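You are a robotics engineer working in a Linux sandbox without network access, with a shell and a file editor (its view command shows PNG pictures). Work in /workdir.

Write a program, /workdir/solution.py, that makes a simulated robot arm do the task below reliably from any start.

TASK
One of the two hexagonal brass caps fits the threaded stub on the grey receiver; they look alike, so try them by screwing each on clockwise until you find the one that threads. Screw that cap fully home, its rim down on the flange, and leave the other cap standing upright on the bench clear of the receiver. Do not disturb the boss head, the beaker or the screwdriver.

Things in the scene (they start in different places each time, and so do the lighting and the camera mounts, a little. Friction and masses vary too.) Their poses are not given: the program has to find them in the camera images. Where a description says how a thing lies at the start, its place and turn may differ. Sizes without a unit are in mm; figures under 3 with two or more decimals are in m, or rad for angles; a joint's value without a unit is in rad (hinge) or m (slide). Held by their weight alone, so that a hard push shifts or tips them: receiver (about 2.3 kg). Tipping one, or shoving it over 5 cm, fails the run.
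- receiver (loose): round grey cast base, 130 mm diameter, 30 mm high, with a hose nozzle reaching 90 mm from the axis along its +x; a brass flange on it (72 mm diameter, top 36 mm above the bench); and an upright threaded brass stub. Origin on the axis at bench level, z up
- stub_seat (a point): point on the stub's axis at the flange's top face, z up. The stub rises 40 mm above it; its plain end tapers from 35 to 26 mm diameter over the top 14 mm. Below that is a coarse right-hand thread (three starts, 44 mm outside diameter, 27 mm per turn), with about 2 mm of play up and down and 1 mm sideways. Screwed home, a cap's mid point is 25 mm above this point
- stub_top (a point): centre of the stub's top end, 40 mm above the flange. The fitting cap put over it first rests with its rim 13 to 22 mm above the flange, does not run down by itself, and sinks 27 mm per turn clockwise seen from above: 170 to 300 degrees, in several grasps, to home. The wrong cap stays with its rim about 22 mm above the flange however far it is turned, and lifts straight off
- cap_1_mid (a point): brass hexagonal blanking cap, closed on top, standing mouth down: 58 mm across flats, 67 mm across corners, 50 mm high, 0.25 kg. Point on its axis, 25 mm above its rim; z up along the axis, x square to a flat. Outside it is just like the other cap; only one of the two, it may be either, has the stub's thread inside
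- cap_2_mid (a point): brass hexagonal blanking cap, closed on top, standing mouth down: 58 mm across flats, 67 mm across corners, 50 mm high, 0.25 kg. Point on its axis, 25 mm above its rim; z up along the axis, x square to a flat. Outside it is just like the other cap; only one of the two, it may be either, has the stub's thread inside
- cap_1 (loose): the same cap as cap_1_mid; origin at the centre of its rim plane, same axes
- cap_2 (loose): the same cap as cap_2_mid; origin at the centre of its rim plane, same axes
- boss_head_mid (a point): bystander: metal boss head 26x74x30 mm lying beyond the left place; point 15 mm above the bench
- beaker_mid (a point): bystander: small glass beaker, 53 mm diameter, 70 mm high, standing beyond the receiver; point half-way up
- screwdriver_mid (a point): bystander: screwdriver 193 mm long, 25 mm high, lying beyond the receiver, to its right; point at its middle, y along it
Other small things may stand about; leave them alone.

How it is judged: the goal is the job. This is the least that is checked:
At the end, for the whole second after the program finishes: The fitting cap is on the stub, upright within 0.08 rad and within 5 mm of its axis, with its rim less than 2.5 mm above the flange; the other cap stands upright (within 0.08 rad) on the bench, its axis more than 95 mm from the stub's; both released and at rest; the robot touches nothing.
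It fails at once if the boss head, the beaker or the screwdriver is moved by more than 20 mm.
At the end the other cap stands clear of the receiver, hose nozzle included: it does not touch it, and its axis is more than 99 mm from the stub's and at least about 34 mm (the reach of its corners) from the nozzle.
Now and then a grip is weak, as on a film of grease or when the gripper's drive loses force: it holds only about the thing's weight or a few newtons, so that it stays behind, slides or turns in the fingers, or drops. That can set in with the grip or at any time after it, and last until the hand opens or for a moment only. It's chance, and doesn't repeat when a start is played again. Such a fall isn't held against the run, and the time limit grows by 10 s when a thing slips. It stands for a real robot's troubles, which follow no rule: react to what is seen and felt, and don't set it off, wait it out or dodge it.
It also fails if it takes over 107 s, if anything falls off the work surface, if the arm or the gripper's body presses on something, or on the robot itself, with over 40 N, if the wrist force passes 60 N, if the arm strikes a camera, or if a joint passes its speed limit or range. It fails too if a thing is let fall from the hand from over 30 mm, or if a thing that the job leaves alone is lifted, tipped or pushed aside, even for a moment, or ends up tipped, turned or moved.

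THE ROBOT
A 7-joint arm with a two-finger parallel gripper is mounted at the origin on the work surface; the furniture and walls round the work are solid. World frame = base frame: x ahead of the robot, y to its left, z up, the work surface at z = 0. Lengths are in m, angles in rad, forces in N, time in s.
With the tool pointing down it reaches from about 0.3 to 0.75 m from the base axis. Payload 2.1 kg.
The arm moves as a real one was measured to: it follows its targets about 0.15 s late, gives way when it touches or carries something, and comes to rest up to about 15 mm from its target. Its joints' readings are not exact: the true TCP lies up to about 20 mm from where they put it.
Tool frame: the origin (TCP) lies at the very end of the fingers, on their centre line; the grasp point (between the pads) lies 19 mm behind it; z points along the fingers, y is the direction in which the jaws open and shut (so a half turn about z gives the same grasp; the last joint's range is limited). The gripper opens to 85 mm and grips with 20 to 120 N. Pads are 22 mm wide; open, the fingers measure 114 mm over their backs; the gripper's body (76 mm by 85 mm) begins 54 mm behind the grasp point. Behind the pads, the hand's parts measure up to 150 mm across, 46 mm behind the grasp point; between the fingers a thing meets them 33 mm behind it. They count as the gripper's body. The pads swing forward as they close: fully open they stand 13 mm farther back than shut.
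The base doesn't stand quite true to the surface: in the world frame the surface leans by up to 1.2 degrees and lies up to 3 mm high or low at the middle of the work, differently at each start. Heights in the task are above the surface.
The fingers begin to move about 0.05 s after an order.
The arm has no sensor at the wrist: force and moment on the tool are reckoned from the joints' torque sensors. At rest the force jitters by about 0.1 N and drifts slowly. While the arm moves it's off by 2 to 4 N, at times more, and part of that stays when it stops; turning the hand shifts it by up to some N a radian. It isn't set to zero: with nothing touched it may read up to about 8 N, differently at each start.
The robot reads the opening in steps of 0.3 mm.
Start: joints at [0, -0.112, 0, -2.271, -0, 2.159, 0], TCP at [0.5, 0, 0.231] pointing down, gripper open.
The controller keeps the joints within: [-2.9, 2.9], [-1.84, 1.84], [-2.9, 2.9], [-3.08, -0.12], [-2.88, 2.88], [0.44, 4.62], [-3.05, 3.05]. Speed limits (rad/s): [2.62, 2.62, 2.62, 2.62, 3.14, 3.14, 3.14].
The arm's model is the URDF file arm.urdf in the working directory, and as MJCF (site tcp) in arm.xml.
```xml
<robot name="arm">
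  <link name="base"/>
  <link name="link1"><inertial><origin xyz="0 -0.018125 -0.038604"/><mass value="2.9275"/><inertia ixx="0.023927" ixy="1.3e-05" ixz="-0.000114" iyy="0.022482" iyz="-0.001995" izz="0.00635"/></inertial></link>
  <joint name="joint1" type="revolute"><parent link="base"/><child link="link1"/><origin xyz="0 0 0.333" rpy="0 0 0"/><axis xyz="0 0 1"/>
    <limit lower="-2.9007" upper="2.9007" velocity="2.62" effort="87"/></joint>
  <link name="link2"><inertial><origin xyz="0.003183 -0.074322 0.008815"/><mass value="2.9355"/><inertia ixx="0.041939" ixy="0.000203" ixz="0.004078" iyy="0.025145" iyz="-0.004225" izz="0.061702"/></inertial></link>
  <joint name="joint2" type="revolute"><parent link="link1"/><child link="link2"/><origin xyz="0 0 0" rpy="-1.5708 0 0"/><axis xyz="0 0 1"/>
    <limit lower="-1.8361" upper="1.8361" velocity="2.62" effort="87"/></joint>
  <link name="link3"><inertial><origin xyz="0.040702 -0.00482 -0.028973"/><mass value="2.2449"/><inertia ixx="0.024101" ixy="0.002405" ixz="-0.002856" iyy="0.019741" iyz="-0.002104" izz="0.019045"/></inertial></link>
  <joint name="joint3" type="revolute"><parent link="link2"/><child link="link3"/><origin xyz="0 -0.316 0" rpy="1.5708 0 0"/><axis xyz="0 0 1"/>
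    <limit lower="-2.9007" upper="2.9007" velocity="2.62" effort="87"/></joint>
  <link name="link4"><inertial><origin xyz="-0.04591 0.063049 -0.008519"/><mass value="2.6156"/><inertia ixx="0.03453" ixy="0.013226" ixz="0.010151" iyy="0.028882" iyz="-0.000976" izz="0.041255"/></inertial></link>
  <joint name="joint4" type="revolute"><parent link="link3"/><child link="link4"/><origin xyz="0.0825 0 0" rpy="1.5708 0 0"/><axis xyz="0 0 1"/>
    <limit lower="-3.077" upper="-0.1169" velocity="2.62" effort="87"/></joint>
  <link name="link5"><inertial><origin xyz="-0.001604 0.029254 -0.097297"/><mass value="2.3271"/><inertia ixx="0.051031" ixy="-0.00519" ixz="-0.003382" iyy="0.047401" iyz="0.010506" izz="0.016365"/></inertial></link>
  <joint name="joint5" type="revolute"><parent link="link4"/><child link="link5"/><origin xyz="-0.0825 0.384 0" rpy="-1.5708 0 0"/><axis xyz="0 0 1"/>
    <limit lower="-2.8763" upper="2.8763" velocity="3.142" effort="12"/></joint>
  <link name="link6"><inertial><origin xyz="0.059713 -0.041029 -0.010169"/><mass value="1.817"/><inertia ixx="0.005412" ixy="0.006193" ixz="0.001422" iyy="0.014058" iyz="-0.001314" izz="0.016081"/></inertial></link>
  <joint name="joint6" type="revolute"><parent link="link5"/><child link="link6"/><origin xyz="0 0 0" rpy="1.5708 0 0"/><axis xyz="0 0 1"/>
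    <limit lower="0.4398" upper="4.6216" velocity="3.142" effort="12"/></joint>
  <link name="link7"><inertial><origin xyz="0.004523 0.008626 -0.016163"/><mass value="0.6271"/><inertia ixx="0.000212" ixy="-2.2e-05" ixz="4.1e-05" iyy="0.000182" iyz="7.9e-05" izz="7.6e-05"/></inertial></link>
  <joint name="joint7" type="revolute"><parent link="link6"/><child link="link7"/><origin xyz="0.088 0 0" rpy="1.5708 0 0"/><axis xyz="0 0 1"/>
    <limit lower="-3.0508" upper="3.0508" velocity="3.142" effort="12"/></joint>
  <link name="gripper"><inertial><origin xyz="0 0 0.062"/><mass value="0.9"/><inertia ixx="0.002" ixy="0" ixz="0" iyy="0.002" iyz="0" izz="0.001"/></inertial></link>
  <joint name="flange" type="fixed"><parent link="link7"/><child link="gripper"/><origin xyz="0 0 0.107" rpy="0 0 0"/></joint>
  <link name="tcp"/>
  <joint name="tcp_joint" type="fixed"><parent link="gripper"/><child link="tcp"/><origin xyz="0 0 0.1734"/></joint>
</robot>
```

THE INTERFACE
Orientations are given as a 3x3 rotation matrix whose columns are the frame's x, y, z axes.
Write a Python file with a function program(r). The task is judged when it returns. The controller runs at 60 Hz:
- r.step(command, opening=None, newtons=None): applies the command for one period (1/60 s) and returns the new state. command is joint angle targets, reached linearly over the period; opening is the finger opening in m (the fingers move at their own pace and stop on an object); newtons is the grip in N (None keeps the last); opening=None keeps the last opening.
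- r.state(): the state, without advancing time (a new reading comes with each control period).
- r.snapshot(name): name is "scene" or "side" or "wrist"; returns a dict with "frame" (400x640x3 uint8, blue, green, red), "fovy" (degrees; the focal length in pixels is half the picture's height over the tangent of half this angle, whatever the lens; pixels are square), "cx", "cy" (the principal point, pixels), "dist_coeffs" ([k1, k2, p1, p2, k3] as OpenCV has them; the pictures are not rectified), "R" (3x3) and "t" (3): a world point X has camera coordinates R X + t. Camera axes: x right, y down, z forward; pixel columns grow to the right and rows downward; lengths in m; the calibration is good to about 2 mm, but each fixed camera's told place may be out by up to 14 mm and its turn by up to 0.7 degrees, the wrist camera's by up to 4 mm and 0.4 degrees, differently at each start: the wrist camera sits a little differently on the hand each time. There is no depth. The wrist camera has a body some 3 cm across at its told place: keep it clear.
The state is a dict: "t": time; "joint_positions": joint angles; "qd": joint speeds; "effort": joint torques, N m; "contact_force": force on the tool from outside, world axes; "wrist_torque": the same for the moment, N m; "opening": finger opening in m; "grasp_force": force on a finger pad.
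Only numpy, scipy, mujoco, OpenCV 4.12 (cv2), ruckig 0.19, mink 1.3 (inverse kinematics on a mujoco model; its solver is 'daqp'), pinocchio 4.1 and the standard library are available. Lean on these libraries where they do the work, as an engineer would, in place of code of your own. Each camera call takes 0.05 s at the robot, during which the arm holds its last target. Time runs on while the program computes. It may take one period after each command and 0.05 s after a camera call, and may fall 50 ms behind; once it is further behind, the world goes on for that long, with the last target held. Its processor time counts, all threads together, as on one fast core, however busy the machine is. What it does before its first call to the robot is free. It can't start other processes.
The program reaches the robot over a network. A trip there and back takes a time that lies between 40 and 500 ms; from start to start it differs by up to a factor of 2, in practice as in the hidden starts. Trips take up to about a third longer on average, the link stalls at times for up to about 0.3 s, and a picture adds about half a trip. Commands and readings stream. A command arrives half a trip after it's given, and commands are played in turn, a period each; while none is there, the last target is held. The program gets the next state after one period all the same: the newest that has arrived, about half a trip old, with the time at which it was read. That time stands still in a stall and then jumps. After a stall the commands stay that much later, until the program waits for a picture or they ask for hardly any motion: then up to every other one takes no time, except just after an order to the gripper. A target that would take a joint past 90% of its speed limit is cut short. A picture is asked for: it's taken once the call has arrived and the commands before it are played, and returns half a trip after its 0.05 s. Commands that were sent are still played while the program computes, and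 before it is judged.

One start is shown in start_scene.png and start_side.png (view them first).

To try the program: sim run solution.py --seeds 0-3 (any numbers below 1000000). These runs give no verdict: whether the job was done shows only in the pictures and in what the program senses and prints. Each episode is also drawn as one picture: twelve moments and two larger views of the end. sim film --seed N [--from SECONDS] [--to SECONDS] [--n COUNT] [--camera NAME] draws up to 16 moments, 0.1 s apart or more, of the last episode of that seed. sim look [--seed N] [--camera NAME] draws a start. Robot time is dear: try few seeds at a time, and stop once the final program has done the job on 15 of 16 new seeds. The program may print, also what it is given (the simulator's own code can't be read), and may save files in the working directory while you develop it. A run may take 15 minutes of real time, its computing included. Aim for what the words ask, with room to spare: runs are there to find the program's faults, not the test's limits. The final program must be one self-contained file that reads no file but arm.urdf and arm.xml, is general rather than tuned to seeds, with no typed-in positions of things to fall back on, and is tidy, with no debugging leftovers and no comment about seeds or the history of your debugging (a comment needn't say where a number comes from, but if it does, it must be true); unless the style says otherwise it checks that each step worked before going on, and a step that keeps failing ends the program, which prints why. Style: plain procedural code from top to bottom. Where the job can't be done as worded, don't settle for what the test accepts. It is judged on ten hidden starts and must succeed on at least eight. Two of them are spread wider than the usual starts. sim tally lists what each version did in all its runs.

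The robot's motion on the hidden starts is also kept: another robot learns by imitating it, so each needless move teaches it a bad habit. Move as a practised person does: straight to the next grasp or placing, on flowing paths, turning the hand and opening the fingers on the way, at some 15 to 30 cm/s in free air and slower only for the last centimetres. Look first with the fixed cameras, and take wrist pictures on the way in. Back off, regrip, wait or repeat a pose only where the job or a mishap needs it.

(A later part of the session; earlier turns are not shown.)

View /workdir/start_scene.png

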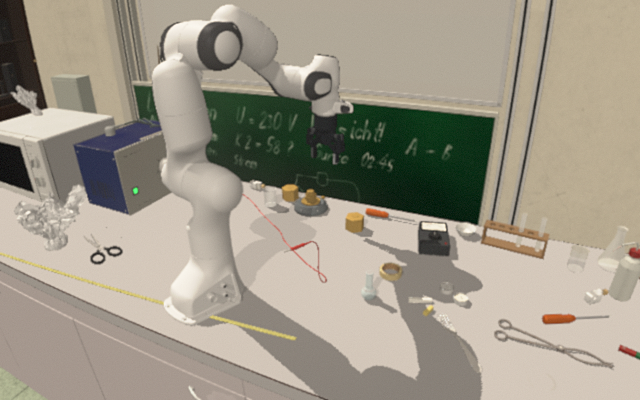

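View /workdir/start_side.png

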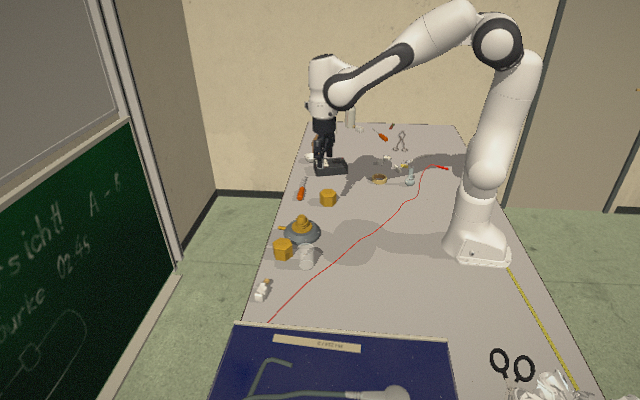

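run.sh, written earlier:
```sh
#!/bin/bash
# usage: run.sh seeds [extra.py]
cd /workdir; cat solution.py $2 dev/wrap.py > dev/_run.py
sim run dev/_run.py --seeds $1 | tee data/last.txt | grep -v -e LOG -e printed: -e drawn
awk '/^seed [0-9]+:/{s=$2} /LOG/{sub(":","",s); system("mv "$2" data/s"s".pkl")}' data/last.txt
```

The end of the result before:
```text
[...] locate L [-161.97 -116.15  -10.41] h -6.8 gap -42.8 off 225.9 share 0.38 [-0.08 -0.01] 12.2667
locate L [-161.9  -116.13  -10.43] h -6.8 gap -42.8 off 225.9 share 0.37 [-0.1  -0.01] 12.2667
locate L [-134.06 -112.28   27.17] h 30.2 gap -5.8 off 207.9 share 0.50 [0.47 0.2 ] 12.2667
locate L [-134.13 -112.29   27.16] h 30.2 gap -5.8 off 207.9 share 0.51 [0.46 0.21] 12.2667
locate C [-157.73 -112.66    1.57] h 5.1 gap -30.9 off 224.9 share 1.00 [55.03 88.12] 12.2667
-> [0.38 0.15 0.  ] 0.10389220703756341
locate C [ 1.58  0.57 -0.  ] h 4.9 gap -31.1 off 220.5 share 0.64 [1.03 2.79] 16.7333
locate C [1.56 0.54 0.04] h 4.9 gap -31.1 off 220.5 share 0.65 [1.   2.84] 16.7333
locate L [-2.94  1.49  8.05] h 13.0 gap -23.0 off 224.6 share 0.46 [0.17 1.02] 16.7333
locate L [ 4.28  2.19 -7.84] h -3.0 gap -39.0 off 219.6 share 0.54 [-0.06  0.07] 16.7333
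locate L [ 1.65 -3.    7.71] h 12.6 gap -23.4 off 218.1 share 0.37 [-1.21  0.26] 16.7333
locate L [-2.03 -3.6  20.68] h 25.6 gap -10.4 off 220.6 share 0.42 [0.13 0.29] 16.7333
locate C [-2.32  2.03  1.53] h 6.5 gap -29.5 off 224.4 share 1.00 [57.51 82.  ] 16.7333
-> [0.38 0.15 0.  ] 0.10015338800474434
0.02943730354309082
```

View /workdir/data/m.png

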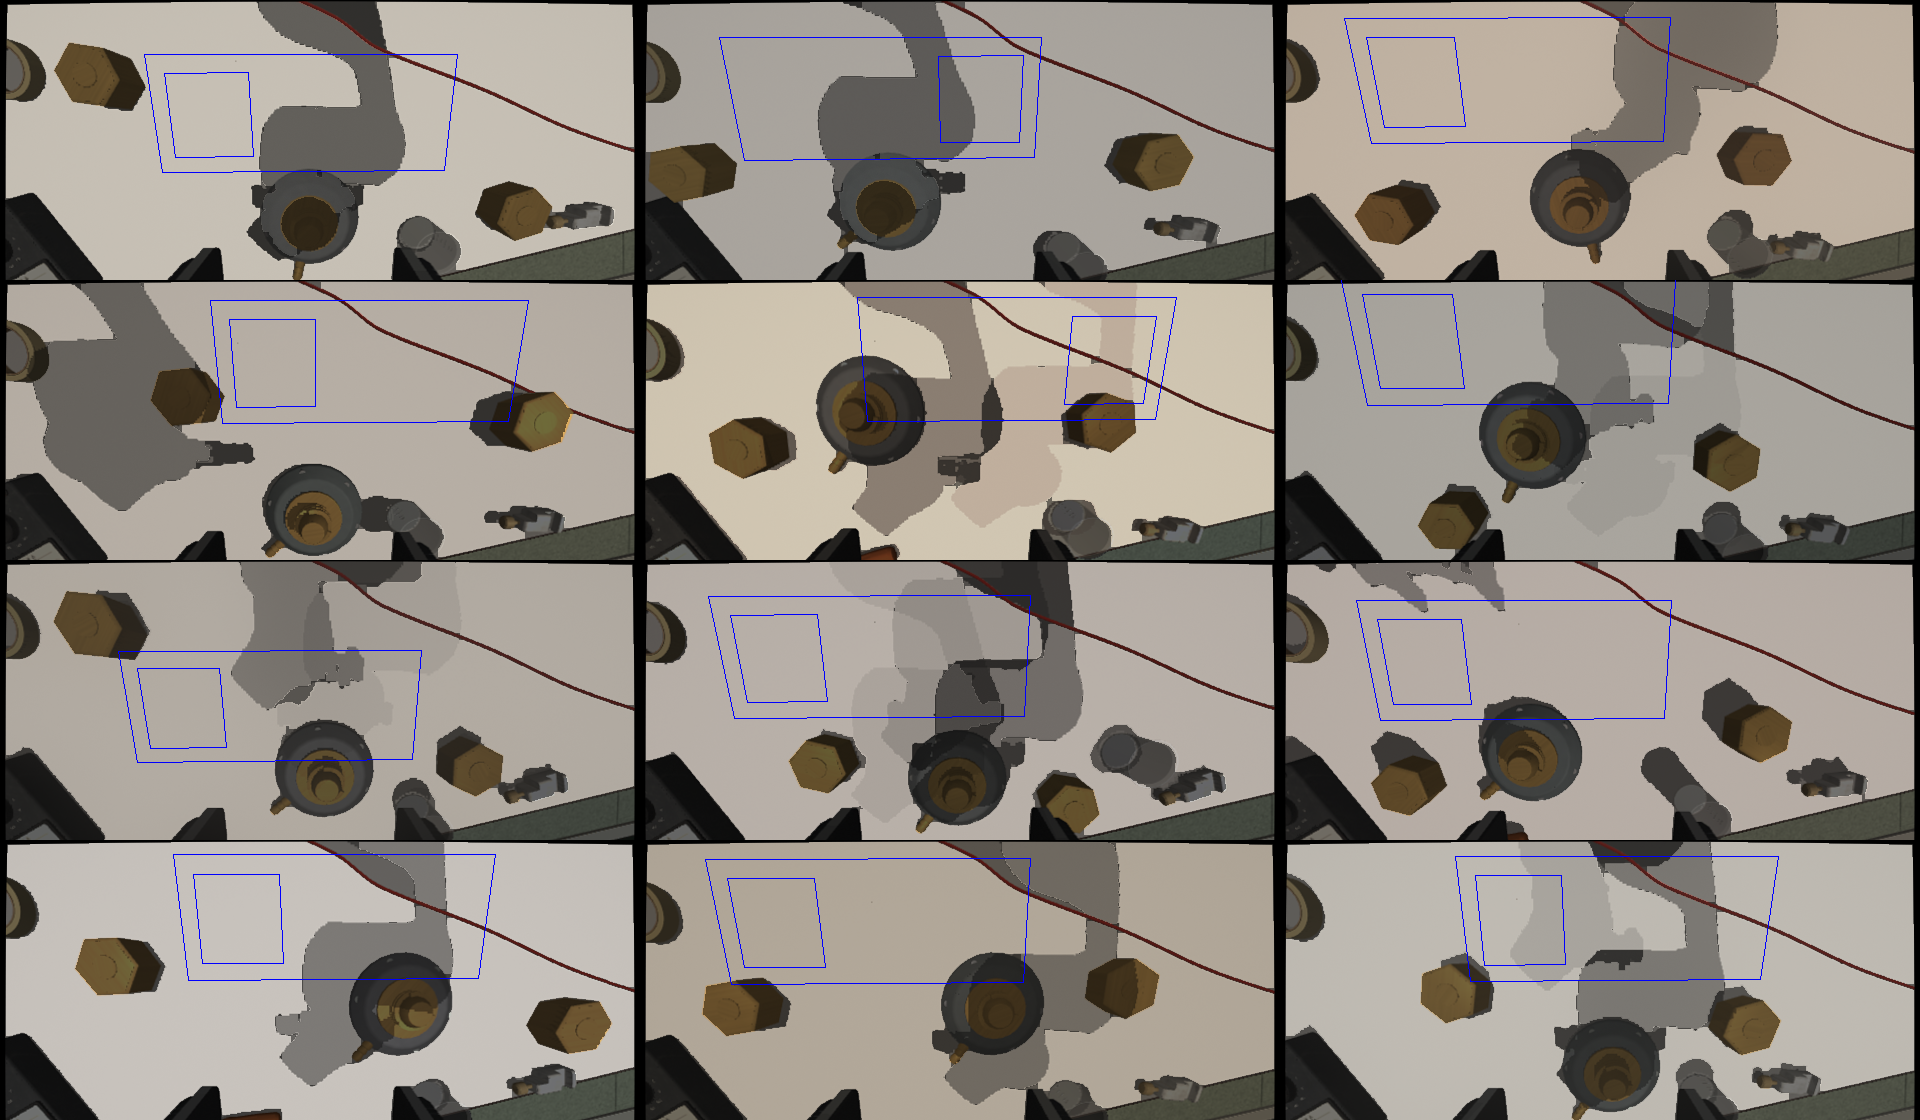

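```bash
cd /workdir && cat -n solution.py | sed -n 1,380p
```

```bash
cd /workdir && cat -n solution.py | sed -n 381,760p; cat dev/run.sh; sim tally
```

```text
     1	"""Find the cap that threads onto the receiver's stub and screw it home.
     2	
     3	The caps and the receiver are found by fitting their silhouettes to the brass in the pictures. The hand winds
     4	back while it carries a cap to the stub, so that one grasp is enough for the whole thread. Whether a cap
     5	fits, and when it is home, is told from how its height changes while it is turned under a light push.
     6	"""
     7	from itertools import product
     8	from types import SimpleNamespace
     9	
    10	import cv2
    11	import mink
    12	import mujoco
    13	import numpy as np
    14	import ruckig
    15	from scipy.ndimage import gaussian_filter1d
    16	from scipy.optimize import least_squares
    17	
    18	cv2.setNumThreads(1)
    19	
    20	# ------------------------------------------------------------------------------------------------ the parts
    21	
    22	CAP_FLATS = 0.058
    23	CAP_CORNER = CAP_FLATS / np.sqrt(3)
    24	CAP_WEIGHT = 2.45
    25	FLAT_STEP = np.pi / 3
    26	FLANGE_TOP = 0.036
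    27	STUB_TOP = 0.076
    28	SINK_PER_RAD = 0.027 / (2 * np.pi)
    29	UP = np.array([0.0, 0.0, 1.0])
    30	
    31	
    32	def ring(radius, z, count=32):
    33	    angles = np.arange(count) * 2 * np.pi / count
    34	    return np.c_[radius * np.cos(angles), radius * np.sin(angles), np.full(count, z)]
    35	
    36	
    37	# Shapes are lists of convex parts. A standing CAP has its x axis toward a corner, a LYING one along its axis.
    38	# STUB is the receiver's brass.
    39	CAP = [np.vstack([ring(CAP_CORNER, z, 6) for z in (0.001, 0.0487)])]
    40	LYING = [np.vstack([ring(CAP_CORNER, x, 6)[:, [2, 0, 1]] + CAP_FLATS / 2 * UP for x in (-0.024, 0.024)])]
    41	STUB = [np.vstack([ring(0.036, 0.030), ring(0.036, FLANGE_TOP)]),
    42	        np.vstack([ring(0.021, FLANGE_TOP, 16), ring(0.021, 0.059, 16)]),
    43	        np.vstack([ring(0.0175, 0.062, 16), ring(0.013, STUB_TOP, 16)])]
    44	
    45	
    46	def turn(yaw, lean=(0.0, 0.0)):
    47	    """Rotation by `yaw` about z, then by the horizontal rotation vector `lean`."""
    48	    c, s = np.cos(yaw), np.sin(yaw)
    49	    return cv2.Rodrigues(np.array([lean[0], lean[1], 0.0]))[0] @ np.array([[c, -s, 0], [s, c, 0], [0, 0, 1]])
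    50	
    51	
    52	def placed(shape, origin, rotation):
    53	    return [part @ rotation.T + origin for part in shape]
    54	
    55	
    56	def symmetry(shape):
    57	    """The least turn that leaves a cap's silhouette as it is."""
    58	    return np.pi if shape is LYING else FLAT_STEP
    59	
    60	
    61	def nearest_turn(yaw, to, period=2 * np.pi):
    62	    return to + (yaw - to + period / 2) % period - period / 2
    63	
    64	
    65	def apart(a, b):
    66	    """Horizontal distance."""
    67	    return np.hypot(a[0] - b[0], a[1] - b[1])
    68	
    69	
    70	# ------------------------------------------------------------------------------------------------ moving
    71	
    72	DT = 1 / 60
    73	DOWN = np.diag([1.0, -1.0, -1.0])
    74	WRIST_RANGE = 2.88
    75	FAST = 0.28
    76	JAW_ROOM, JAWS_SHUT, GRIP = 0.018, 0.040, 70.0
    77	
    78	# The arm's spring, damping and friction, and the mean error of its joint readings, fitted to trial moves.
    79	JOINT_STIFFNESS = np.diag([40.0, 30, 50, 25, 35, 25, 10])
    80	JOINT_DAMPING = np.diag([4.0, 6, 5, 5, 3, 2, 1])
    81	HAND_STIFFNESS = np.diag([700.0] * 3 + [15.0] * 3)
    82	HAND_DAMPING = np.diag([35.0] * 3 + [2.0] * 3)
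    83	FRICTION = np.array([0.7, 1.05, 0.6, 0.85, 0.85, 0.85, 0.47])
    84	TORQUE_OFFSET = np.array([-0.22, -1.33, -0.28, 0.8, 0.1, 0.14, 0.03])
    85	READING_ERROR = np.array([0.0, -0.007, 0.0, 0.0, -0.021, 0.016, 0.005])
    86	
    87	MODEL = mujoco.MjModel.from_xml_path("arm.xml")
    88	KINEMATICS = mujoco.MjData(MODEL)
    89	HAND = MODEL.body("gripper").id
    90	
    91	
    92	def hand_pose(joints):
    93	    KINEMATICS.qpos[:] = joints
    94	    mujoco.mj_kinematics(MODEL, KINEMATICS)
    95	    return KINEMATICS.site_xpos[0].copy(), KINEMATICS.site_xmat[0].reshape(3, 3).copy()
    96	
    97	
    98	def hand_now(arm):
    99	    return hand_pose(arm.state["joint_positions"] - READING_ERROR)
   100	
   101	
   102	def connect(r):
   103	    """The arm's record. A goal is (x, y, z, yaw, lean x, lean y) of `point`, a point fixed in the tool frame."""
   104	    state = r.state()
   105	    joints = state["joint_positions"] - READING_ERROR
   106	    tcp, hand = hand_pose(joints)
   107	    yaw = np.arctan2(hand[1, 0], hand[0, 0])
   108	    lean = cv2.Rodrigues(hand @ DOWN @ turn(-yaw))[0][:2, 0]
   109	    elbow = mink.PostureTask(MODEL, cost=[0, 0, 0.3, 0, 0, 0, 0])
   110	    elbow.set_target(joints)
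   111	    return SimpleNamespace(
   112	        r=r, state=state, plan=mink.Configuration(MODEL, joints), tasks=[mink.FrameTask("tcp", "site", 1.0, 1.0), elbow],
   113	        goal=np.r_[tcp, yaw, lean], point=np.zeros(3), speeds=np.zeros(7), sliding=np.zeros(7), torque=np.zeros(7),
   114	        opening=None, width=CAP_FLATS, holding=False, held_up=0.0, mount=np.zeros(3), white={})
   115	
   116	
   117	def step(arm, goal):
   118	    """One control period. The target leads the plan by the stretch that the arm's springs need to follow it."""
   119	    joints = arm.plan.q
   120	    hand = turn(goal[3], goal[4:]) @ DOWN
   121	    arm.tasks[0].set_target(mink.SE3.from_rotation_and_translation(mink.SO3.from_matrix(hand), goal[:3] - hand @ arm.point))
   122	    arm.plan.integrate_inplace(mink.solve_ik(arm.plan, arm.tasks, 1.0, "daqp", 1e-6), 1.0)
   123	    speeds = (arm.plan.q - joints) / DT
   124	    jacobian, inertial = np.zeros((6, 7)), np.zeros(7)
   125	    mujoco.mj_jacBody(MODEL, arm.plan.data, jacobian[:3], jacobian[3:], HAND)
   126	    mujoco.mj_crb(MODEL, arm.plan.data)
   127	    mujoco.mj_mulM(MODEL, arm.plan.data, inertial, np.clip((speeds - arm.speeds) / DT, -6, 6))
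   128	    arm.sliding = np.clip(arm.sliding + speeds * DT / 0.001, -1, 1)
   129	    arm.torque += 0.3 * (TORQUE_OFFSET + FRICTION * arm.sliding + arm.holding * CAP_WEIGHT * jacobian[2] - arm.torque)
   130	    drag = (JOINT_DAMPING + jacobian.T @ HAND_DAMPING @ jacobian) @ (speeds + arm.speeds) / 2
   131	    lead = np.linalg.solve(JOINT_STIFFNESS + jacobian.T @ HAND_STIFFNESS @ jacobian, arm.torque + drag + inertial)
   132	    target = np.clip(joints + lead + READING_ERROR, MODEL.jnt_range[:, 0] + 0.04, MODEL.jnt_range[:, 1] - 0.04)
   133	    arm.goal, arm.speeds = goal.copy(), speeds
   134	    read_at = arm.state["t"]
   135	    arm.state = arm.r.step(target, arm.opening, GRIP)
   136	    if arm.state["t"] > read_at + 0.07:
   137	        arm.held_up = arm.state["t"]
   138	
   139	
   140	def measured(arm):
   141	    """Position and yaw of the steered point, from the newest joint readings."""
   142	    tcp, hand = hand_now(arm)
   143	    return np.r_[tcp + hand @ arm.point, nearest_turn(np.arctan2(hand[1, 0], hand[0, 0]), arm.goal[3])]
   144	
   145	
   146	def steer_by(arm, point):
   147	    """From now on, goals are for this point of the tool frame."""
   148	    arm.goal[:3] += turn(arm.goal[3], arm.goal[4:]) @ DOWN @ (point - arm.point)
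   149	    arm.point = np.array(point)
   150	
   151	
   152	def progress(change, speed):
   153	    """The share of a straight leg that is covered after each period."""
   154	    length = max(np.linalg.norm(change[:3]), speed * abs(change[3]) / 1.9, speed * np.linalg.norm(change[4:]) / 0.8, 1e-5)
   155	    request, leg = ruckig.InputParameter(1), ruckig.Trajectory(1)
   156	    request.target_position, request.max_velocity = [length], [speed]
   157	    request.max_acceleration, request.max_jerk = [0.8], [5.0]
   158	    ruckig.Ruckig(1).calculate(request, leg)
   159	    return np.array([leg.at_time(t)[0][0] / length for t in np.arange(DT, leg.duration + 2 * DT, DT)])
   160	
   161	
   162	def move(arm, legs, until=lambda: False):
   163	    """Flow through legs of (goal, speed, overlap), each setting off `overlap` seconds before the one before
   164	    it ends. Brakes along the path as soon as `until()` holds. Returns whether it got to the end."""
   165	    path = arm.goal[None].copy()
   166	    for goal, speed, overlap in legs:
   167	        change = goal - path[-1]
   168	        shares = progress(change, speed)
   169	        start = max(len(path) - min(int(overlap / DT), len(shares)), 1)
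   170	        path = np.pad(path, ((0, start + len(shares) - len(path)), (0, 0)), mode="edge")
   171	        path[start:] += shares[:, None] * change
   172	    at, pace = 0.0, 1.0
   173	    while at < len(path) - 1 and pace > 0:
   174	        if pace < 1 or until():
   175	            pace = max(pace - DT / (0.08 + 0.15 * np.abs(arm.speeds).max()), 0.0)
   176	        at = min(at + pace, len(path) - 1)
   177	        before = min(int(at), len(path) - 2)
   178	        step(arm, path[before] + (at - before) * (path[before + 1] - path[before]))
   179	    return at == len(path) - 1
   180	
   181	
   182	def wait(arm, done, seconds):
   183	    for _ in range(int(seconds / DT)):
   184	        if done():
   185	            break
   186	        step(arm, arm.goal)
   187	    return done()
   188	
   189	
   190	def gripped(arm):
   191	    """Whether the jaws press firmly on a cap."""
   192	    return 0.055 < arm.state["opening"] < arm.width + 0.002 and arm.state["grasp_force"] > 0.4 * GRIP
   193	
   194	
   195	def dropped(arm):
   196	    return arm.state["opening"] < 0.053
   197	
   198	
   199	def at_rest(arm):
   200	    """Whether the hand stands still, and not just because its commands were held up on the way."""
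   201	    joints = arm.state["joint_positions"]
   202	    speed = np.linalg.norm(hand_pose(joints + arm.state["qd"] * DT)[0] - hand_pose(joints)[0]) / DT
   203	    return speed < 0.007 and arm.state["t"] > arm.held_up + 0.45
   204	
   205	
   206	# ------------------------------------------------------------------------------------------------ seeing
   207	
   208	def project(view, points):
   209	    local = (points - view.eye) @ view.R.T
   210	    return view.focal * local[..., :2] / np.maximum(local[..., 2:], 1e-3) + view.centre
   211	
   212	
   213	def sight_line(view, pixel):
   214	    ray = view.R.T @ np.append((pixel - view.centre) / view.focal, 1.0)
   215	    return ray / np.linalg.norm(ray)
   216	
   217	
   218	def sample(image, pixels):
   219	    grid = np.float32(pixels).reshape(len(pixels), -1, 2)
   220	    return cv2.remap(image, grid, None, cv2.INTER_LINEAR)
   221	
   222	
   223	def look(arm, name):
   224	    """Take a picture, straighten it and mark its brass, judging colours against the bench's."""
   225	    shot = arm.r.snapshot(name)
   226	    arm.state = arm.r.state()
   227	    focal = len(shot["frame"]) / 2 / np.tan(np.radians(shot["fovy"]) / 2)
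   228	    K = np.array([[focal, 0, shot["cx"]], [0, focal, shot["cy"]], [0, 0, 1]])
   229	    image = np.float32(cv2.undistort(shot["frame"], K, shot["dist_coeffs"]))
   230	    view = SimpleNamespace(image=image, focal=focal, centre=K[:2, 2], R=shot["R"], eye=-shot["R"].T @ shot["t"])
   231	    if name == "wrist":
   232	        told_tcp, told_hand = hand_pose(arm.state["joint_positions"])
   233	        view.tcp, view.hand = hand_now(arm)
   234	        change = view.hand @ told_hand.T
   235	        view.eye = view.tcp + change @ (view.eye - told_tcp) + view.hand @ arm.mount
   236	        view.R = view.R @ change.T
   237	    if name not in arm.white:
   238	        colours = sample(image, project(view, np.mgrid[0.3:0.55:12j, -0.3:0.3:20j, 0:0:1j].reshape(3, -1).T))[:, 0]
   239	        arm.white[name] = np.median(colours[colours[:, 1] >= np.median(colours[:, 1])], axis=0)
   240	    view.white = arm.white[name]
   241	    blue, green, red = cv2.split(cv2.log(cv2.GaussianBlur(image, (3, 3), 0.6) + 4) - np.log(view.white + 4))
   242	    view.warmth, view.redness = red - blue, red - green
   243	    brass = (view.warmth > 0.23) & (view.redness < 0.33 * view.warmth + 0.06) & (view.redness > -0.06) & (image[..., 2] > 42)
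   244	    view.brass = cv2.morphologyEx(np.uint8(brass), cv2.MORPH_OPEN, np.ones((3, 3), np.uint8))
   245	    contours = cv2.findContours(view.brass, cv2.RETR_EXTERNAL, cv2.CHAIN_APPROX_NONE)[0]
   246	    view.blobs = [contour for contour in contours if cv2.contourArea(contour) > 60]
   247	    return view
   248	
   249	
   250	def mount_error(view, opening):
   251	    """How far the wrist camera sits from its told place (tool frame), from where it sees the open fingertips."""
   252	    light = cv2.GaussianBlur(cv2.log(view.image[..., 1] + 20), (0, 0), 0.8)
   253	    across, down = (np.clip(cv2.Sobel(light, cv2.CV_32F, *order, scale=1 / 8), -0.4, 0.4) for order in ((1, 0), (0, 1)))
   254	    shifts = np.mgrid[-12:12:73j, -12:12:73j].reshape(2, -1).T
   255	    tips, seen = [], []
   256	    for side in (1, -1):
   257	        tip = np.array([0.0, side * opening / 2, -0.016])
   258	        inner = tip + np.linspace([-0.006, 0, 0], [0.007, 0, 0], 9)
   259	        front = tip + np.linspace([-0.0092, side * 0.001, 0], [-0.0092, side * 0.006, 0], 6)
   260	        inner, front = (shifts[:, None] + project(view, edge @ view.hand.T + view.tcp) for edge in (inner, front))
   261	        score = side * sample(across, inner).mean(axis=1) - sample(down, front).mean(axis=1)
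   262	        tips.append(view.hand @ tip + view.tcp)
   263	        seen.append(project(view, tips[-1]) + shifts[np.argmax(score)])
   264	    found = least_squares(lambda e: (project(view, np.array(tips) - view.hand @ e) - seen).ravel(), np.zeros(3), x_scale=1e-3)
   265	    return found.x if np.abs(found.x).max() < 0.006 and np.abs(found.fun).max() < 1.5 else np.zeros(3)
   266	
   267	
   268	def hulls(view, parts):
   269	    outlines = [project(view, part) for part in parts]
   270	    return [pixels[cv2.convexHull(np.float32(pixels), returnPoints=False)[:, 0]] for pixels in outlines]
   271	
   272	
   273	def silhouette(view, parts):
   274	    mask = np.zeros_like(view.brass)
   275	    for hull in hulls(view, parts):
   276	        cv2.fillConvexPoly(mask, np.int32(np.round(hull * 16)), 1, shift=4)
   277	    return mask
   278	
   279	
   280	def distance(view, parts, pixels):
   281	    """Signed distance, positive outside, from pixels to the silhouette of convex parts."""
   282	    nearest = np.full(len(pixels), np.inf)
   283	    for hull in hulls(view, parts):
   284	        edges = np.roll(hull, -1, axis=0) - hull
   285	        normals = edges[:, ::-1] * [1, -1] / np.linalg.norm(edges, axis=1, keepdims=True)
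   286	        nearest = np.minimum(nearest, (pixels @ normals.T - np.sum(hull * normals, axis=1)).max(axis=1))
   287	    return nearest
   288	
   289	
   290	def border(view, blob):
   291	    """Sub-pixel points along a blob's border, less those where the black hand or the frame cuts it off."""
   292	    pixels = blob[:, 0].astype(float)
   293	    tangents = gaussian_filter1d(pixels, 2.0, axis=0, order=1, mode="wrap")
   294	    normals = tangents[:, ::-1] * [-1, 1] / (np.linalg.norm(tangents, axis=1, keepdims=True) + 1e-9)
   295	    steps = np.linspace(-1.5, 2.5, 9)
   296	    colours = sample(view.image, pixels[:, None] + steps[:, None] * normals[:, None])
   297	    colours = colours - colours[:, -1:]
   298	    inside = np.einsum("nkc,nc->nk", colours, colours[:, 0]) / (np.sum(colours[:, 0] ** 2, axis=1, keepdims=True) + 1)
   299	    points = pixels + normals * (steps[0] + np.trapezoid(np.clip(inside, 0, 1), steps, axis=1))[:, None]
   300	    beyond = sample(view.image, pixels + 3.5 * normals)[:, 0]
   301	    return points[beyond.max(axis=1) > 0.22 * view.white.max()]
   302	
   303	
   304	def blob_at(view, point):
   305	    """The brass blob in or next to which a point of the world is seen, if any."""
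   306	    pixel = tuple(project(view, point))
   307	    depths = [cv2.pointPolygonTest(blob, pixel, True) for blob in view.blobs]
   308	    return view.blobs[np.argmax(depths)] if max(depths, default=-np.inf) > -15 else None
   309	
   310	
   311	def centroid(region):
   312	    moments = cv2.moments(region)
   313	    return np.array([moments["m10"], moments["m01"]]) / max(moments["m00"], 1)
   314	
   315	
   316	def sightings(view, shape, level=0.0):
   317	    """For each brass blob within reach: where `shape` would stand to make it, and how well the two overlap."""
   318	    middle = np.vstack(shape).mean(axis=0)
   319	
   320	    def origin_behind(pixel):
   321	        ray = sight_line(view, pixel)
   322	        return view.eye + ray * (level + middle[2] - view.eye[2]) / min(ray[2], -0.01) - middle
   323	
   324	    found = []
   325	    for blob in view.blobs:
   326	        centre = centroid(blob)
   327	        origin = origin_behind(centre)
   328	        if origin[0] < 0.15 or not 0.25 < np.hypot(*origin[:2]) < 0.8:
   329	            continue
   330	        x, y, w, h = cv2.boundingRect(blob)
   331	        box = np.s_[max(y - h, 0):y + 2 * h, max(x - w, 0):x + 2 * w]
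   332	        seen = cv2.drawContours(np.zeros_like(view.brass), [blob], 0, 1, -1)[box] & view.brass[box]
   333	        origin = origin_behind(centre + centroid(seen) - centroid(silhouette(view, placed(shape, origin, np.eye(3)))[box]))
   334	        overlaps = []
   335	        for yaw in [0.0] if shape is STUB else np.arange(0, symmetry(shape) - 0.01, FLAT_STEP / 4):
   336	            model = silhouette(view, placed(shape, origin, turn(yaw)))[box]
   337	            overlaps.append((np.count_nonzero(model & seen) / np.count_nonzero(model | seen), yaw))
   338	        match, yaw = max(overlaps)
   339	        found.append(SimpleNamespace(view=view, blob=blob, ray=sight_line(view, centre), shape=shape,
   340	                                     origin=origin, middle=origin + middle, yaw=yaw, match=match))
   341	    return found
   342	
   343	
   344	def fit(misfit, guess, spread):
   345	    """Robust least squares on pixel misfits, drawn to the guess by a prior of the given spread.
   346	    Returns the parameters and the share of the points near the outline that lie on it."""
   347	    guess, spread = np.array(guess, float), np.array(spread, float)
   348	    x = np.zeros(len(guess))
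   349	    for scale in (3.0, 0.5):
   350	        def cost(x):
   351	            e = misfit(guess + x * spread) / scale
   352	            return np.r_[scale * np.sign(e) * np.sqrt(np.log1p(e * e)), x]
   353	        x = least_squares(cost, x, method="lm", xtol=1e-3, ftol=1e-3, max_nfev=120).x
   354	    errors = misfit(guess + x * spread)
   355	    return guess + x * spread, np.count_nonzero(np.abs(errors) < 1.2) / max(np.count_nonzero(errors < 10), 50)
   356	
   357	
   358	def bare_bench(view):
   359	    """Mask of the bench in a wrist picture: its large, smooth, colourless patches, lit or shaded."""
   360	    square = np.ones((3, 3), np.uint8)
   361	    light = cv2.GaussianBlur(cv2.log(view.image[..., 1] + 20), (0, 0), 0.7)
   362	    plain = cv2.morphologyEx(light, cv2.MORPH_GRADIENT, square) < 0.028
   363	    plain &= (np.abs(view.warmth) < 0.17) & (np.abs(view.redness) < 0.09) & (view.image[..., 1] > 0.3 * view.white[1])
   364	    _, labels, stats, _ = cv2.connectedComponentsWithStats(cv2.erode(np.uint8(plain), square), connectivity=4)
   365	    large = stats[:, cv2.CC_STAT_AREA] > (0.05 * view.focal / view.eye[2]) ** 2
   366	    large[0] = False
   367	    return cv2.dilate(np.float32(large[labels]), square, iterations=3)
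   368	
   369	
   370	def crowding(scene, origin, yaws):
   371	    """For each yaw of the hand over `origin`, the share of the room for the fingers not seen to be free."""
   372	    spots = np.array([[x, side * y, 0] for side in (1, -1) for y in np.linspace(0.042, 0.082, 6) for x in np.linspace(-0.02, 0.02, 5)])
   373	    ground = np.vstack([spots @ turn(yaw).T + origin for yaw in yaws])
   374	    free = np.max([[worth * sample(bench, project(view, ground + z * UP))[:, 0] for z, worth in ((0.002, 1), (0.02, 1), (0.045, 0.6))]
   375	                   for view, bench in scene.benches], axis=(0, 1))
   376	    return 1 - free.reshape(len(yaws), -1).mean(axis=1)
   377	
   378	
   379	def free_strip(scene):
   380	    """A wholly bare spot on the bench, and a yaw at which the hand can lie nearly flat beside it, across the
```

```text
   381	    front of the robot."""
   382	    view, bench = scene.benches[0]
   383	    under_cap = np.mgrid[-0.05:0.05:50j, -0.05:0.05:50j, 0:0:1j].reshape(3, -1).T
   384	    under_hand = np.mgrid[-0.07:0.3:30j, -0.07:0.07:15j, 0:0:1j].reshape(3, -1).T
   385	
   386	    def room(choice):
   387	        spot, yaw = choice
   388	        return (sample(bench, project(view, under_hand @ turn(yaw).T + spot)).mean()
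   389	                + 0.2 * sample(bench, project(view, under_cap + spot)).min())
   390	
   391	    choices = [(np.array([x, -side * y, scene.base[2]]), side * np.pi / 2)
   392	               for x in np.arange(0.34, 0.5, 0.02) for y in np.arange(0.04, 0.21, 0.04) for side in (1, -1)]
   393	    return max((choice for choice in choices if apart(choice[0], scene.base) > 0.16), key=room)
   394	
   395	
   396	def identify(views):
   397	    """Sightings of the receiver and the two caps: those that most views agree on, each from the last view that
   398	    has it. That view's error, as far as the other things show it, is taken out."""
   399	    pool = [max(pair, key=lambda s: s.match) for view in views for pair in zip(sightings(view, CAP), sightings(view, STUB))]
   400	    pool = [s for s in pool if s.match > 0.7]
   401	    groups = []
   402	    for shape in (STUB, CAP, CAP):
   403	        alike = [s for s in pool if s.shape is shape]
   404	        if not alike:
   405	            raise RuntimeError("the receiver and two caps are not all in sight")
   406	        agreeing = [[t for t in alike if t is s or t.view is not s.view and np.linalg.norm(np.cross(s.middle - t.view.eye, t.ray)) < 0.05]
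   407	                    for s in alike]
   408	        groups.append(max(agreeing, key=lambda group: sum(t.match - 0.6 for t in group)))
   409	        pool = [s for s in pool if all(s is not t for t in groups[-1]) and apart(s.origin, groups[-1][-1].origin) > 0.06]
   410	    things = [group[-1] for group in groups]
   411	    for thing in things:
   412	        errors = [s.origin - group[-1].origin for group in groups for s in group[:-1] if s.view is thing.view and group[-1].view is views[-1]]
   413	        if errors:
   414	            thing.origin = thing.origin - np.mean(errors, axis=0)
   415	    return things
   416	
   417	
   418	def survey(arm):
   419	    """Find the receiver, the two caps and the lie of the bench in the three cameras' pictures."""
   420	    views = [look(arm, name) for name in ("scene", "side", "wrist")]
   421	    wrist = views[-1]
   422	    arm.mount = mount_error(wrist, arm.state["opening"])
   423	    wrist.eye = wrist.eye + wrist.hand @ arm.mount
   424	    things = identify(views)
   425	
   426	    # The things in full view of the wrist camera are fitted together, standing on one plane.
   427	    clear = [t for t in things if t.view is wrist and t.match > 0.8]
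   428	    borders = [border(wrist, t.blob)[::2] for t in clear]
   429	
   430	    def on_plane(p, place):
   431	        return np.r_[place[:2], p[0] + p[1] * place[1] - p[2] * (place[0] - wrist.tcp[0])]
   432	
   433	    def misfit(p):
   434	        return np.concatenate([[]] + [distance(wrist, placed(t.shape, on_plane(p, place), turn(place[2], p[1:3])), points)
   435	                                      for t, points, place in zip(clear, borders, p[3:].reshape(-1, 3))])
   436	
   437	    p, _ = fit(misfit, np.r_[0, 0, 0, np.ravel([[*t.origin[:2], t.yaw] for t in clear])], [0.01, 0.015, 0.015] + [0.02, 0.02, 0.3] * len(clear))
   438	    for t, place in zip(clear, p[3:].reshape(-1, 3)):
   439	        t.origin, t.yaw = place[:2], place[2]
   440	    base, *origins = [on_plane(p, t.origin) for t in things]
   441	    caps = [SimpleNamespace(shape=CAP, origin=origin, yaw=t.yaw, tilt=0.0, seated=False, stand=None, seen_at=None) for origin, t in zip(origins, things[1:])]
   442	    caps.sort(key=lambda cap: apart(cap.origin, base))
   443	    print("survey", p[:3], base, origins, arm.mount)#DBG
   444	    return SimpleNamespace(base=base, lean=p[1:3], up=turn(0, p[1:3])[:, 2], caps=caps, benches=[(wrist, bare_bench(wrist))])
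   445	
   446	
   447	def height(scene, point):
   448	    """Height above the bench."""
   449	    return (point[:3] - scene.base) @ scene.up
   450	
   451	
   452	def guesses(view, scene, cap, shapes):
   453	    """Where in a wrist picture the cap may be, likeliest first: as one of `shapes` on the bench, or on the stub.
   454	    Each guess is (shape, origin, yaw, blob, the other brass in that blob)."""
   455	    other = next(c for c in scene.caps if c is not cap)
   456	    ranked = []
   457	    for s in (s for shape in shapes for s in sightings(view, shape, scene.base[2])):
   458	        if s.match > 0.45 and apart(s.origin, other.origin) > 0.04 and apart(s.origin, scene.base) > 0.07:
   459	            ranked += [(np.linalg.norm(s.origin - cap.origin) + 0.3 * (0.9 - s.match), s.shape, s.origin, s.yaw + extra, s.blob, [])
   460	                       for extra in np.arange(0, symmetry(s.shape), np.pi / 4)]
   461	    blob = blob_at(view, scene.base + 0.06 * scene.up)
   462	    if blob is not None:
   463	        for origin in (scene.base + (FLANGE_TOP + gap) * scene.up for gap in (0.0, 0.02)):
   464	            ranked += [(np.linalg.norm(origin - cap.origin), CAP, origin, cap.yaw + extra, blob, STUB) for extra in (0, FLAT_STEP / 2)]
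   465	    return [guess[1:] for guess in sorted(ranked, key=lambda guess: guess[0])]
   466	
   467	
   468	def locate(arm, scene, cap, shapes):
   469	    """Take a wrist picture and measure the cap in it: sitting level if that fits, else leaning a little.
   470	    Returns the picture, or None if the cap is not found."""
   471	    view = look(arm, "wrist")
   472	    for leaning, (shape, origin, yaw, blob, others) in product((0.004, 0.08), guesses(view, scene, cap, shapes)):
   473	        points = border(view, blob)[::2]
   474	
   475	        def misfit(p):
   476	            return distance(view, placed(shape, p[:3], turn(p[3], p[4:6]))
   477	                            + placed(others, np.r_[p[6:], scene.base[2]], turn(0, scene.lean)), points)
   478	
   479	        p, share = fit(misfit, np.r_[origin, yaw, scene.lean, scene.base[:2]], [0.02, 0.02, 0.015, 0.4, leaning, leaning, 0.003, 0.003])
   480	        tilt = np.linalg.norm(p[4:6] - scene.lean)
   481	        on_stub = apart(p, p[6:]) < 0.005 and -0.005 < height(scene, p) - FLANGE_TOP < 0.027
   482	        print("locate", "L" if shape is LYING else "C", (p[:3] - cap.origin) * 1e3, "h %.1f gap %.1f off %.1f share %.2f" % (height(scene, p) * 1e3, (height(scene, p) - FLANGE_TOP) * 1e3, apart(p, p[6:]) * 1e3, share), (p[4:6] - scene.lean) * 1e3, arm.state["t"])#DBG
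   483	        if share > 0.75 and tilt < 0.25 and (on_stub if others else abs(height(scene, p)) < 0.012):
   484	            cap.shape, cap.seated, cap.tilt, cap.seen_at = shape, on_stub, tilt, arm.state["t"]
   485	            cap.origin = p[:3] + 0.035 * (turn(0, p[4:6])[:, 2] - scene.up)
   486	            cap.yaw = nearest_turn(p[3], cap.yaw, symmetry(shape))
   487	            if on_stub:
   488	                scene.base[:2] = p[6:]
   489	            else:
   490	                scene.benches[1:] = [(view, bare_bench(view))]
   491	            return view
   492	    return None
   493	
   494	
   495	def mouth_shows(view, cap):
   496	    """Whether the end of the cap that faces the camera is the open one. The half of a mouth behind which the
   497	    inner wall is seen has a sharp edge all along it; a shadow on the top crosses only some of it."""
   498	    angles = np.linspace(-1.2, 1.2, 20)
   499	    far, across = np.arange(0.014, 0.0275, 0.001)[:, None] * [[np.cos(angles)], [np.sin(angles)]]
   500	    if cap.shape is LYING:
   501	        face = np.stack([np.full_like(far, -0.024), across, CAP_FLATS / 2 - far], axis=-1) @ turn(cap.yaw).T
   502	    else:
   503	        face = np.stack([far, across, np.full_like(far, 0.049)], axis=-1) @ turn(bearing(cap.origin - view.eye)).T
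   504	    light = np.log(sample(view.image[..., 2], project(view, face + cap.origin)) + 10)
   505	    steps = np.abs(light[3:] - light[:-3]).max(axis=0)
   506	    print("mouth", np.percentile(steps, [10, 20, 35, 50, 75]))#DBG
   507	    return np.percentile(steps, 10) > 0.055
   508	
   509	
   510	def line_up(arm, scene):
   511	    """Take a wrist picture of the held cap over the stub, and measure both. Returns the cap's tilt in the
   512	    fingers, or None if the picture does not show what it should."""
   513	    view = look(arm, "wrist")
   514	    blob = blob_at(view, view.tcp + view.hand @ (arm.point - 0.035 * UP))
   515	    flange = blob_at(view, scene.base + FLANGE_TOP * scene.up - 0.028 * view.hand[:, 0])
   516	    if blob is None or flange is None or dropped(arm):
   517	        return None
   518	    points = np.vstack([border(view, b)[::2] for b in view.blobs if b is blob or b is flange])
   519	
   520	    def misfit(p):
   521	        parts = placed(CAP, view.tcp + view.hand @ p[:3], view.hand @ DOWN @ turn(0, (0, p[3]))) + placed(STUB, p[4:], turn(0, scene.lean))
   522	        return distance(view, parts, points)
   523	
   524	    for slid in (0.0, 0.015):
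   525	        p, share = fit(misfit, np.r_[arm.point + slid * UP, 0, scene.base], [0.004, 0.001, 0.006, 0.02, 0.006, 0.006, 0.002])
   526	        print("line_up", arm.point * 1e3, p[:4] * 1e3, (p[4:] - scene.base) * 1e3, "share %.2f" % share, arm.state["t"])#DBG
   527	        if share > 0.7:
   528	            steer_by(arm, p[:3])
   529	            scene.base = p[4:]
   530	            return p[3]
   531	    return None
   532	
   533	
   534	# ------------------------------------------------------------------------------------------------ the job
   535	
   536	HOVER = 0.088         # TCP above the rim of a cap about to be grasped
   537	GRASP = 0.014         # TCP above the rim of a grasped cap
   538	CARRY = 0.098         # rim of a carried cap above the bench
   539	PRESS = 0.008         # how far the goal is held below a cap that is being turned
   540	TIP = 1.2             # how far the hand leans to set down a cap that it turns over
   541	TRIES = 4
   542	
   543	
   544	def pose(scene, origin, above, yaw):
   545	    return np.r_[origin + above * scene.up, yaw, scene.lean]
   546	
   547	
   548	def rise(arm, scene, level):
   549	    """A leg straight up, to at least this height above the bench."""
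   550	    return arm.goal + np.r_[max(level - height(scene, arm.goal), 0) * scene.up, 0, 0, 0], FAST, 0
   551	
   552	
   553	def bearing(point):
   554	    return np.arctan2(point[1], point[0])
   555	
   556	
   557	def wound_back(scene):
   558	    """The yaw over the stub from which the wrist can turn farthest clockwise."""
   559	    return bearing(scene.base) + WRIST_RANGE
   560	
   561	
   562	def jaw_yaw(arm, scene, cap, keep=False):
   563	    """A yaw that puts the jaws on two flats, with room for the fingers and little turning. With `keep`,
   564	    the present one unless another is much better. A lying cap leaves no choice."""
   565	    straight = bearing(cap.origin)
   566	    if cap.shape is LYING:
   567	        return np.clip(nearest_turn(cap.yaw, straight), straight - WRIST_RANGE, straight + WRIST_RANGE)
   568	    yaws = cap.yaw % FLAT_STEP + FLAT_STEP * np.arange(-5, 5)
   569	    yaws = yaws[np.abs(yaws - straight) < WRIST_RANGE]
   570	    if cap.seated:
   571	        still_to_turn = (height(scene, cap.origin) - FLANGE_TOP) / SINK_PER_RAD + 0.6
   572	        cost = np.maximum(straight - WRIST_RANGE + still_to_turn - yaws, 0)
   573	    else:
   574	        cost = crowding(scene, cap.origin, yaws)
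   575	    if keep or cap.seated:
   576	        return yaws[np.argmin(cost + 0.2 * np.abs(yaws - arm.goal[3]))]
   577	    return yaws[np.argmin(cost + 0.012 * (yaws - arm.goal[3]) ** 2 + 0.02 * (yaws - wound_back(scene)) ** 2)]
   578	
   579	
   580	def go_over(arm, scene, goal):
   581	    """Move the empty hand to a goal above the things, lifting it clear of them first."""
   582	    move(arm, [rise(arm, scene, min(height(scene, goal), HOVER + STUB_TOP)), (goal, FAST, 0.45)])
   583	
   584	
   585	def pick(arm, scene, cap):
   586	    """Go to a cap, look at it on the way in and grip it. Returns whether the grip is good."""
   587	    arm.width = 2 * CAP_CORNER if cap.shape is LYING else CAP_FLATS
   588	    arm.opening = arm.width + JAW_ROOM
   589	    for _ in range(TRIES):
   590	        if cap.seen_at == arm.state["t"] and apart(cap.origin, arm.goal) < 0.02:
   591	            break
   592	        go_over(arm, scene, pose(scene, cap.origin, HOVER, jaw_yaw(arm, scene, cap)))
   593	        if locate(arm, scene, cap, [cap.shape]) is None:
   594	            return False
   595	    else:
   596	        return False
   597	    cap.yaw = jaw_yaw(arm, scene, cap, keep=True)
   598	    cap.stand = cap.stand or SimpleNamespace(shape=CAP, origin=cap.origin, yaw=cap.yaw, seated=False)
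   599	    move(arm, [(pose(scene, cap.origin, 0.062, cap.yaw), FAST, 0), (pose(scene, cap.origin, GRASP, cap.yaw), 0.13, 0.4)])
   600	    arm.opening = JAWS_SHUT
   601	    wait(arm, lambda: arm.state["opening"] < arm.width + 0.002, 1.2)
   602	    if not wait(arm, lambda: gripped(arm), 0.4):
   603	        return False
   604	    tcp, hand = hand_now(arm)
   605	    steer_by(arm, hand.T @ (cap.origin - tcp) * [1, 0, 1])
   606	    arm.holding = True
   607	    print("grasp", arm.point * 1e3, arm.state["opening"], arm.state["t"])#DBG
   608	    return True
   609	
   610	
   611	def release(arm):
   612	    """Open the jaws, and stop pressing down meanwhile."""
   613	    pressed = np.clip(measured(arm)[2] - arm.goal[2], 0, 0.03) if arm.holding and not dropped(arm) else 0.0
   614	    arm.opening, arm.holding = arm.width + JAW_ROOM, False
   615	    steer_by(arm, np.zeros(3))
   616	    move(arm, [(arm.goal + np.r_[pressed * UP, 0, 0, 0], FAST, 0)])
   617	    if not wait(arm, lambda: arm.state["opening"] > arm.width + JAW_ROOM / 2, 2.0):
   618	        raise RuntimeError("the jaws do not open")
   619	
   620	
   621	def lower(arm, legs, spot, ceiling):
   622	    """Follow legs that end by lowering the cap at `spot`, until it comes to rest on something there, below
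   623	    the level `ceiling`. Returns whether it did so and is still in the jaws."""
   624	    def landed():
   625	        now = measured(arm)
   626	        return now[2] < ceiling and apart(now, spot) < 0.02 and at_rest(arm)
   627	
   628	    arm.held_up = arm.state["t"]
   629	    move(arm, legs, until=lambda: landed() or dropped(arm))
   630	    wait(arm, lambda: landed() or dropped(arm), 1.0)
   631	    return landed() and not dropped(arm)
   632	
   633	
   634	def put_on(arm, scene, cap):
   635	    """Carry the held cap to the stub and lower it over it. Returns whether it sits there, held straight.
   636	    A cap that is slipping before it is over the receiver, or that will not go on, is put down again."""
   637	    def slipping():
   638	        return dropped(arm) or not gripped(arm) and apart(arm.goal, scene.base) > 0.12
   639	
   640	    for _ in range(3):
   641	        above = pose(scene, scene.base, CARRY, wound_back(scene))
   642	        arrived = move(arm, [rise(arm, scene, CARRY), (above, FAST, 0.45)], until=slipping)
   643	        cap.origin = measured(arm)[:3]
   644	        if not arrived and gripped(arm):
   645	            continue
   646	        tilt = line_up(arm, scene) if arrived else None
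   647	        if tilt is None or abs(tilt) > 0.15:
   648	            break
   649	        yaw = cap.yaw = arm.goal[3]
   650	        legs = [(pose(scene, scene.base, STUB_TOP + 0.008, yaw), FAST, 0),
   651	                (pose(scene, scene.base, FLANGE_TOP + 0.026, yaw), 0.06, 0.3),
   652	                (pose(scene, scene.base, FLANGE_TOP + 0.013 - PRESS, yaw), 0.025, 0.16)]
   653	        landed = lower(arm, legs, scene.base, scene.base[2] + STUB_TOP + 0.01)
   654	        cap.origin = measured(arm)[:3]
   655	        cap.seated = landed and height(scene, cap.origin) < FLANGE_TOP + 0.027
   656	        print("rest %.1f" % (1e3 * (height(scene, cap.origin) - FLANGE_TOP)), (measured(arm)[:3] - arm.goal[:3]) * 1e3, arm.state["t"])#DBG
   657	        if cap.seated or dropped(arm):
   658	            return cap.seated and abs(tilt) < 0.06
   659	    if not dropped(arm):
   660	        put_down(arm, scene, cap)
   661	    return False
   662	
   663	
   664	def screw(arm, scene, cap):
   665	    """Turn the held cap clockwise under a light push. Returns "wrong" if it does not sink, "down" if it has
   666	    stopped sinking, and "regrip" if the grip or the wrist's range gives out first."""
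   667	    start = measured(arm)
   668	    first_gap = height(scene, start) - FLANGE_TOP
   669	    yaw, level, rate, verdict = arm.goal[3], height(scene, arm.goal), 0.0, None
   670	    turns, gaps = [0.0], [first_gap]
   671	    while verdict is None or rate > 0:
   672	        now = measured(arm)
   673	        turned, gap = start[3] - now[3], height(scene, now) - FLANGE_TOP
   674	        if turned > turns[-1]:
   675	            turns.append(turned)
   676	            gaps.append(gap)
   677	        threading = first_gap - gap > 0.0025 or gap < 0.017
   678	        stalled = turned > 0.25 and np.interp(turned - 0.25, turns, gaps) - gap < 0.0003
   679	        if not gripped(arm) or gap < -0.005 or now[3] - yaw > 1.5:
   680	            verdict = verdict or "regrip"
   681	        elif threading and stalled:
   682	            verdict = verdict or "down"
   683	        elif not threading and turned > 1.6:
   684	            verdict = verdict or "wrong"
   685	        elif yaw - rate ** 2 / 10 < bearing(scene.base) - WRIST_RANGE:
   686	            verdict = verdict or "regrip"
   687	        still_to_turn = gap / SINK_PER_RAD - (now[3] - yaw)
   688	        wanted = 0.0 if verdict else np.clip(2.5 * still_to_turn, 0.5, 1.6)
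   689	        rate = max(rate + np.clip(wanted - rate, -5 * DT, 5 * DT), 0.0)
   690	        yaw -= rate * DT
   691	        # The goal follows the cap down, but no faster than the thread could take it.
   692	        lowest = first_gap - (start[3] - yaw) * SINK_PER_RAD
   693	        level += np.clip(0.3 * (FLANGE_TOP + max(gap, lowest) - PRESS - level), -0.012 * DT, 0)
   694	        step(arm, pose(scene, scene.base, level, yaw))
   695	    cap.origin, cap.yaw = measured(arm)[:3], yaw
   696	    print("screw", verdict, "gap %.1f turned %.0f" % (gap * 1e3, np.degrees(start[3] - yaw)), arm.state["t"])#DBG
   697	    return verdict
   698	
   699	
   700	def put_down(arm, scene, cap):
   701	    """Carry the held cap back to where it first stood. Returns whether it is felt to stand on the bench."""
   702	    spot = cap.stand.origin
   703	    if apart(arm.goal, spot) > 0.03:
   704	        yaw = jaw_yaw(arm, scene, cap.stand)
   705	        legs = [rise(arm, scene, CARRY + 0.005), (pose(scene, spot, CARRY, yaw), FAST, 0.38)]
   706	    else:
   707	        yaw = jaw_yaw(arm, scene, cap.stand, keep=True)
   708	        legs = [(pose(scene, spot, height(scene, arm.goal), yaw), FAST, 0)]
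   709	    legs += [(pose(scene, spot, 0.006, yaw), FAST, 0.45), (pose(scene, spot, -PRESS, yaw), 0.025, 0.22)]
   710	    landed = lower(arm, legs, spot, spot[2] + 0.03)
   711	    cap.origin, cap.yaw, cap.seated = measured(arm)[:3], arm.goal[3], False
   712	    print("down", (cap.origin - spot) * 1e3, (measured(arm)[:3] - arm.goal[:3]) * 1e3, arm.state["t"])#DBG
   713	    return landed and abs(cap.origin[2] - spot[2]) < 0.004
   714	
   715	
   716	def tip_over(arm, scene, cap):
   717	    """Set the held cap down turned by most of a right angle, its camera side up, and draw the hand back.
   718	    It settles from mouth up onto its side, or from its side onto its mouth."""
   719	    spot, yaw = free_strip(scene)
   720	    lean = scene.lean + TIP * turn(yaw)[:2, 1]
   721	    steer_by(arm, arm.point - 0.027 * UP)
   722	    high, near, low = (np.r_[spot + above * UP, yaw, lean] for above in (0.14, 0.048, 0.028))
   723	    lower(arm, [rise(arm, scene, 0.14), (high, FAST, 0.4), (near, 0.15, 0.2), (low, 0.025, 0.22)], spot, spot[2] + 0.06)
   724	    cap.origin = measured(arm)[:3]
   725	    print("tip", spot, yaw, cap.origin, arm.state["opening"], arm.state["t"])#DBG
   726	    release(arm)
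   727	    back = arm.goal + np.r_[0.06 * turn(0, arm.goal[4:])[:, 2], 0, 0, 0]
   728	    move(arm, [(back, 0.15, 0), (np.r_[back[:2], spot[2] + 0.12, back[3:]], FAST, 0.25),
   729	               (pose(scene, np.r_[cap.origin[:2], spot[2]], 0.12, back[3]), FAST, 0.45)])
   730	
   731	
   732	def search(arm, scene, cap):
   733	    """Find a cap that may have fallen: from where the hand is, or else from high above the receiver."""
   734	    if locate(arm, scene, cap, [CAP, LYING]) is None:
   735	        go_over(arm, scene, pose(scene, scene.base, 0.28, bearing(scene.base)))
   736	        if locate(arm, scene, cap, [CAP, LYING]) is None:
   737	            raise RuntimeError("a cap is out of sight, or has come to rest askew")
   738	
   739	
   740	def stand_up(arm, scene, cap):
   741	    """See how a fallen cap lies, and turn it until it stands mouth down."""
   742	    for _ in range(TRIES + 1):
   743	        if cap.seated:
   744	            return
   745	        shape = cap.shape
   746	        cap.yaw = nearest_turn(cap.yaw, arm.goal[3], symmetry(shape))
   747	        go_over(arm, scene, pose(scene, cap.origin, HOVER, jaw_yaw(arm, scene, cap)))
   748	        view = locate(arm, scene, cap, [CAP, LYING])
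   749	        if view is not None and cap.shape is shape:
   750	            mouth = mouth_shows(view, cap)
   751	            if shape is CAP and not mouth:
   752	                return
   753	            print("The cap has fallen over: turning it.")
   754	            cap.yaw += np.pi * mouth
   755	            if pick(arm, scene, cap):
   756	                tip_over(arm, scene, cap)
   757	            else:
   758	                release(arm)
   759	                move(arm, [rise(arm, scene, HOVER)])
   760	        search(arm, scene, cap)
#!/bin/bash
# usage: run.sh seeds [extra.py]
cd /workdir; cat solution.py $2 dev/wrap.py > dev/_run.py
sim run dev/_run.py --seeds $1 | tee data/last.txt | grep -v -e LOG -e printed: -e drawn
awk '/^seed [0-9]+:/{s=$2} /LOG/{sub(":","",s); system("mv "$2" data/s"s".pkl")}' data/last.txt
version 1, dev/probe0.py: 4 runs, on seeds 0-3; peak wrist force 0 N, highest fall 0 mm, largest shift of a thing to be left alone 0 mm
version 2, dev/probe1.py: 2 runs, on seeds 4-5; peak wrist force 2 N, highest fall 0 mm, largest shift of a thing to be left alone 0 mm
version 3, dev/probe0.py: 20 runs, on seeds 6-25; peak wrist force 0 N, highest fall 0 mm, largest shift of a thing to be left alone 0 mm
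version 4, dev/_run.py: 2 runs, on seeds 0-1; peak wrist force 17 N, highest fall 0 mm, largest shift of a thing to be left alone 0 mm
version 5, dev/_run.py: 4 runs, on seeds 2-5; peak wrist force 15 N, highest fall 0 mm, largest shift of a thing to be left alone 0 mm
version 6, dev/_run.py: 8 runs, on seeds 6-13; peak wrist force 14 N, highest fall 54 mm, largest shift of a thing to be left alone 40 mm
version 7, dev/_run.py: 4 runs, on seeds 8-11; peak wrist force 56 N, highest fall 72 mm, largest shift of a thing to be left alone 2 mm
version 8, dev/_run.py: 4 runs, on seeds 9-12; peak wrist force 23 N, highest fall 48 mm, largest shift of a thing to be left alone 0 mm
version 9, dev/_run.py: 3 runs, on seeds 2-4; peak wrist force 21 N, highest fall 64 mm, largest shift of a thing to be left alone 11 mm
The program as it stands hasn't run.
```

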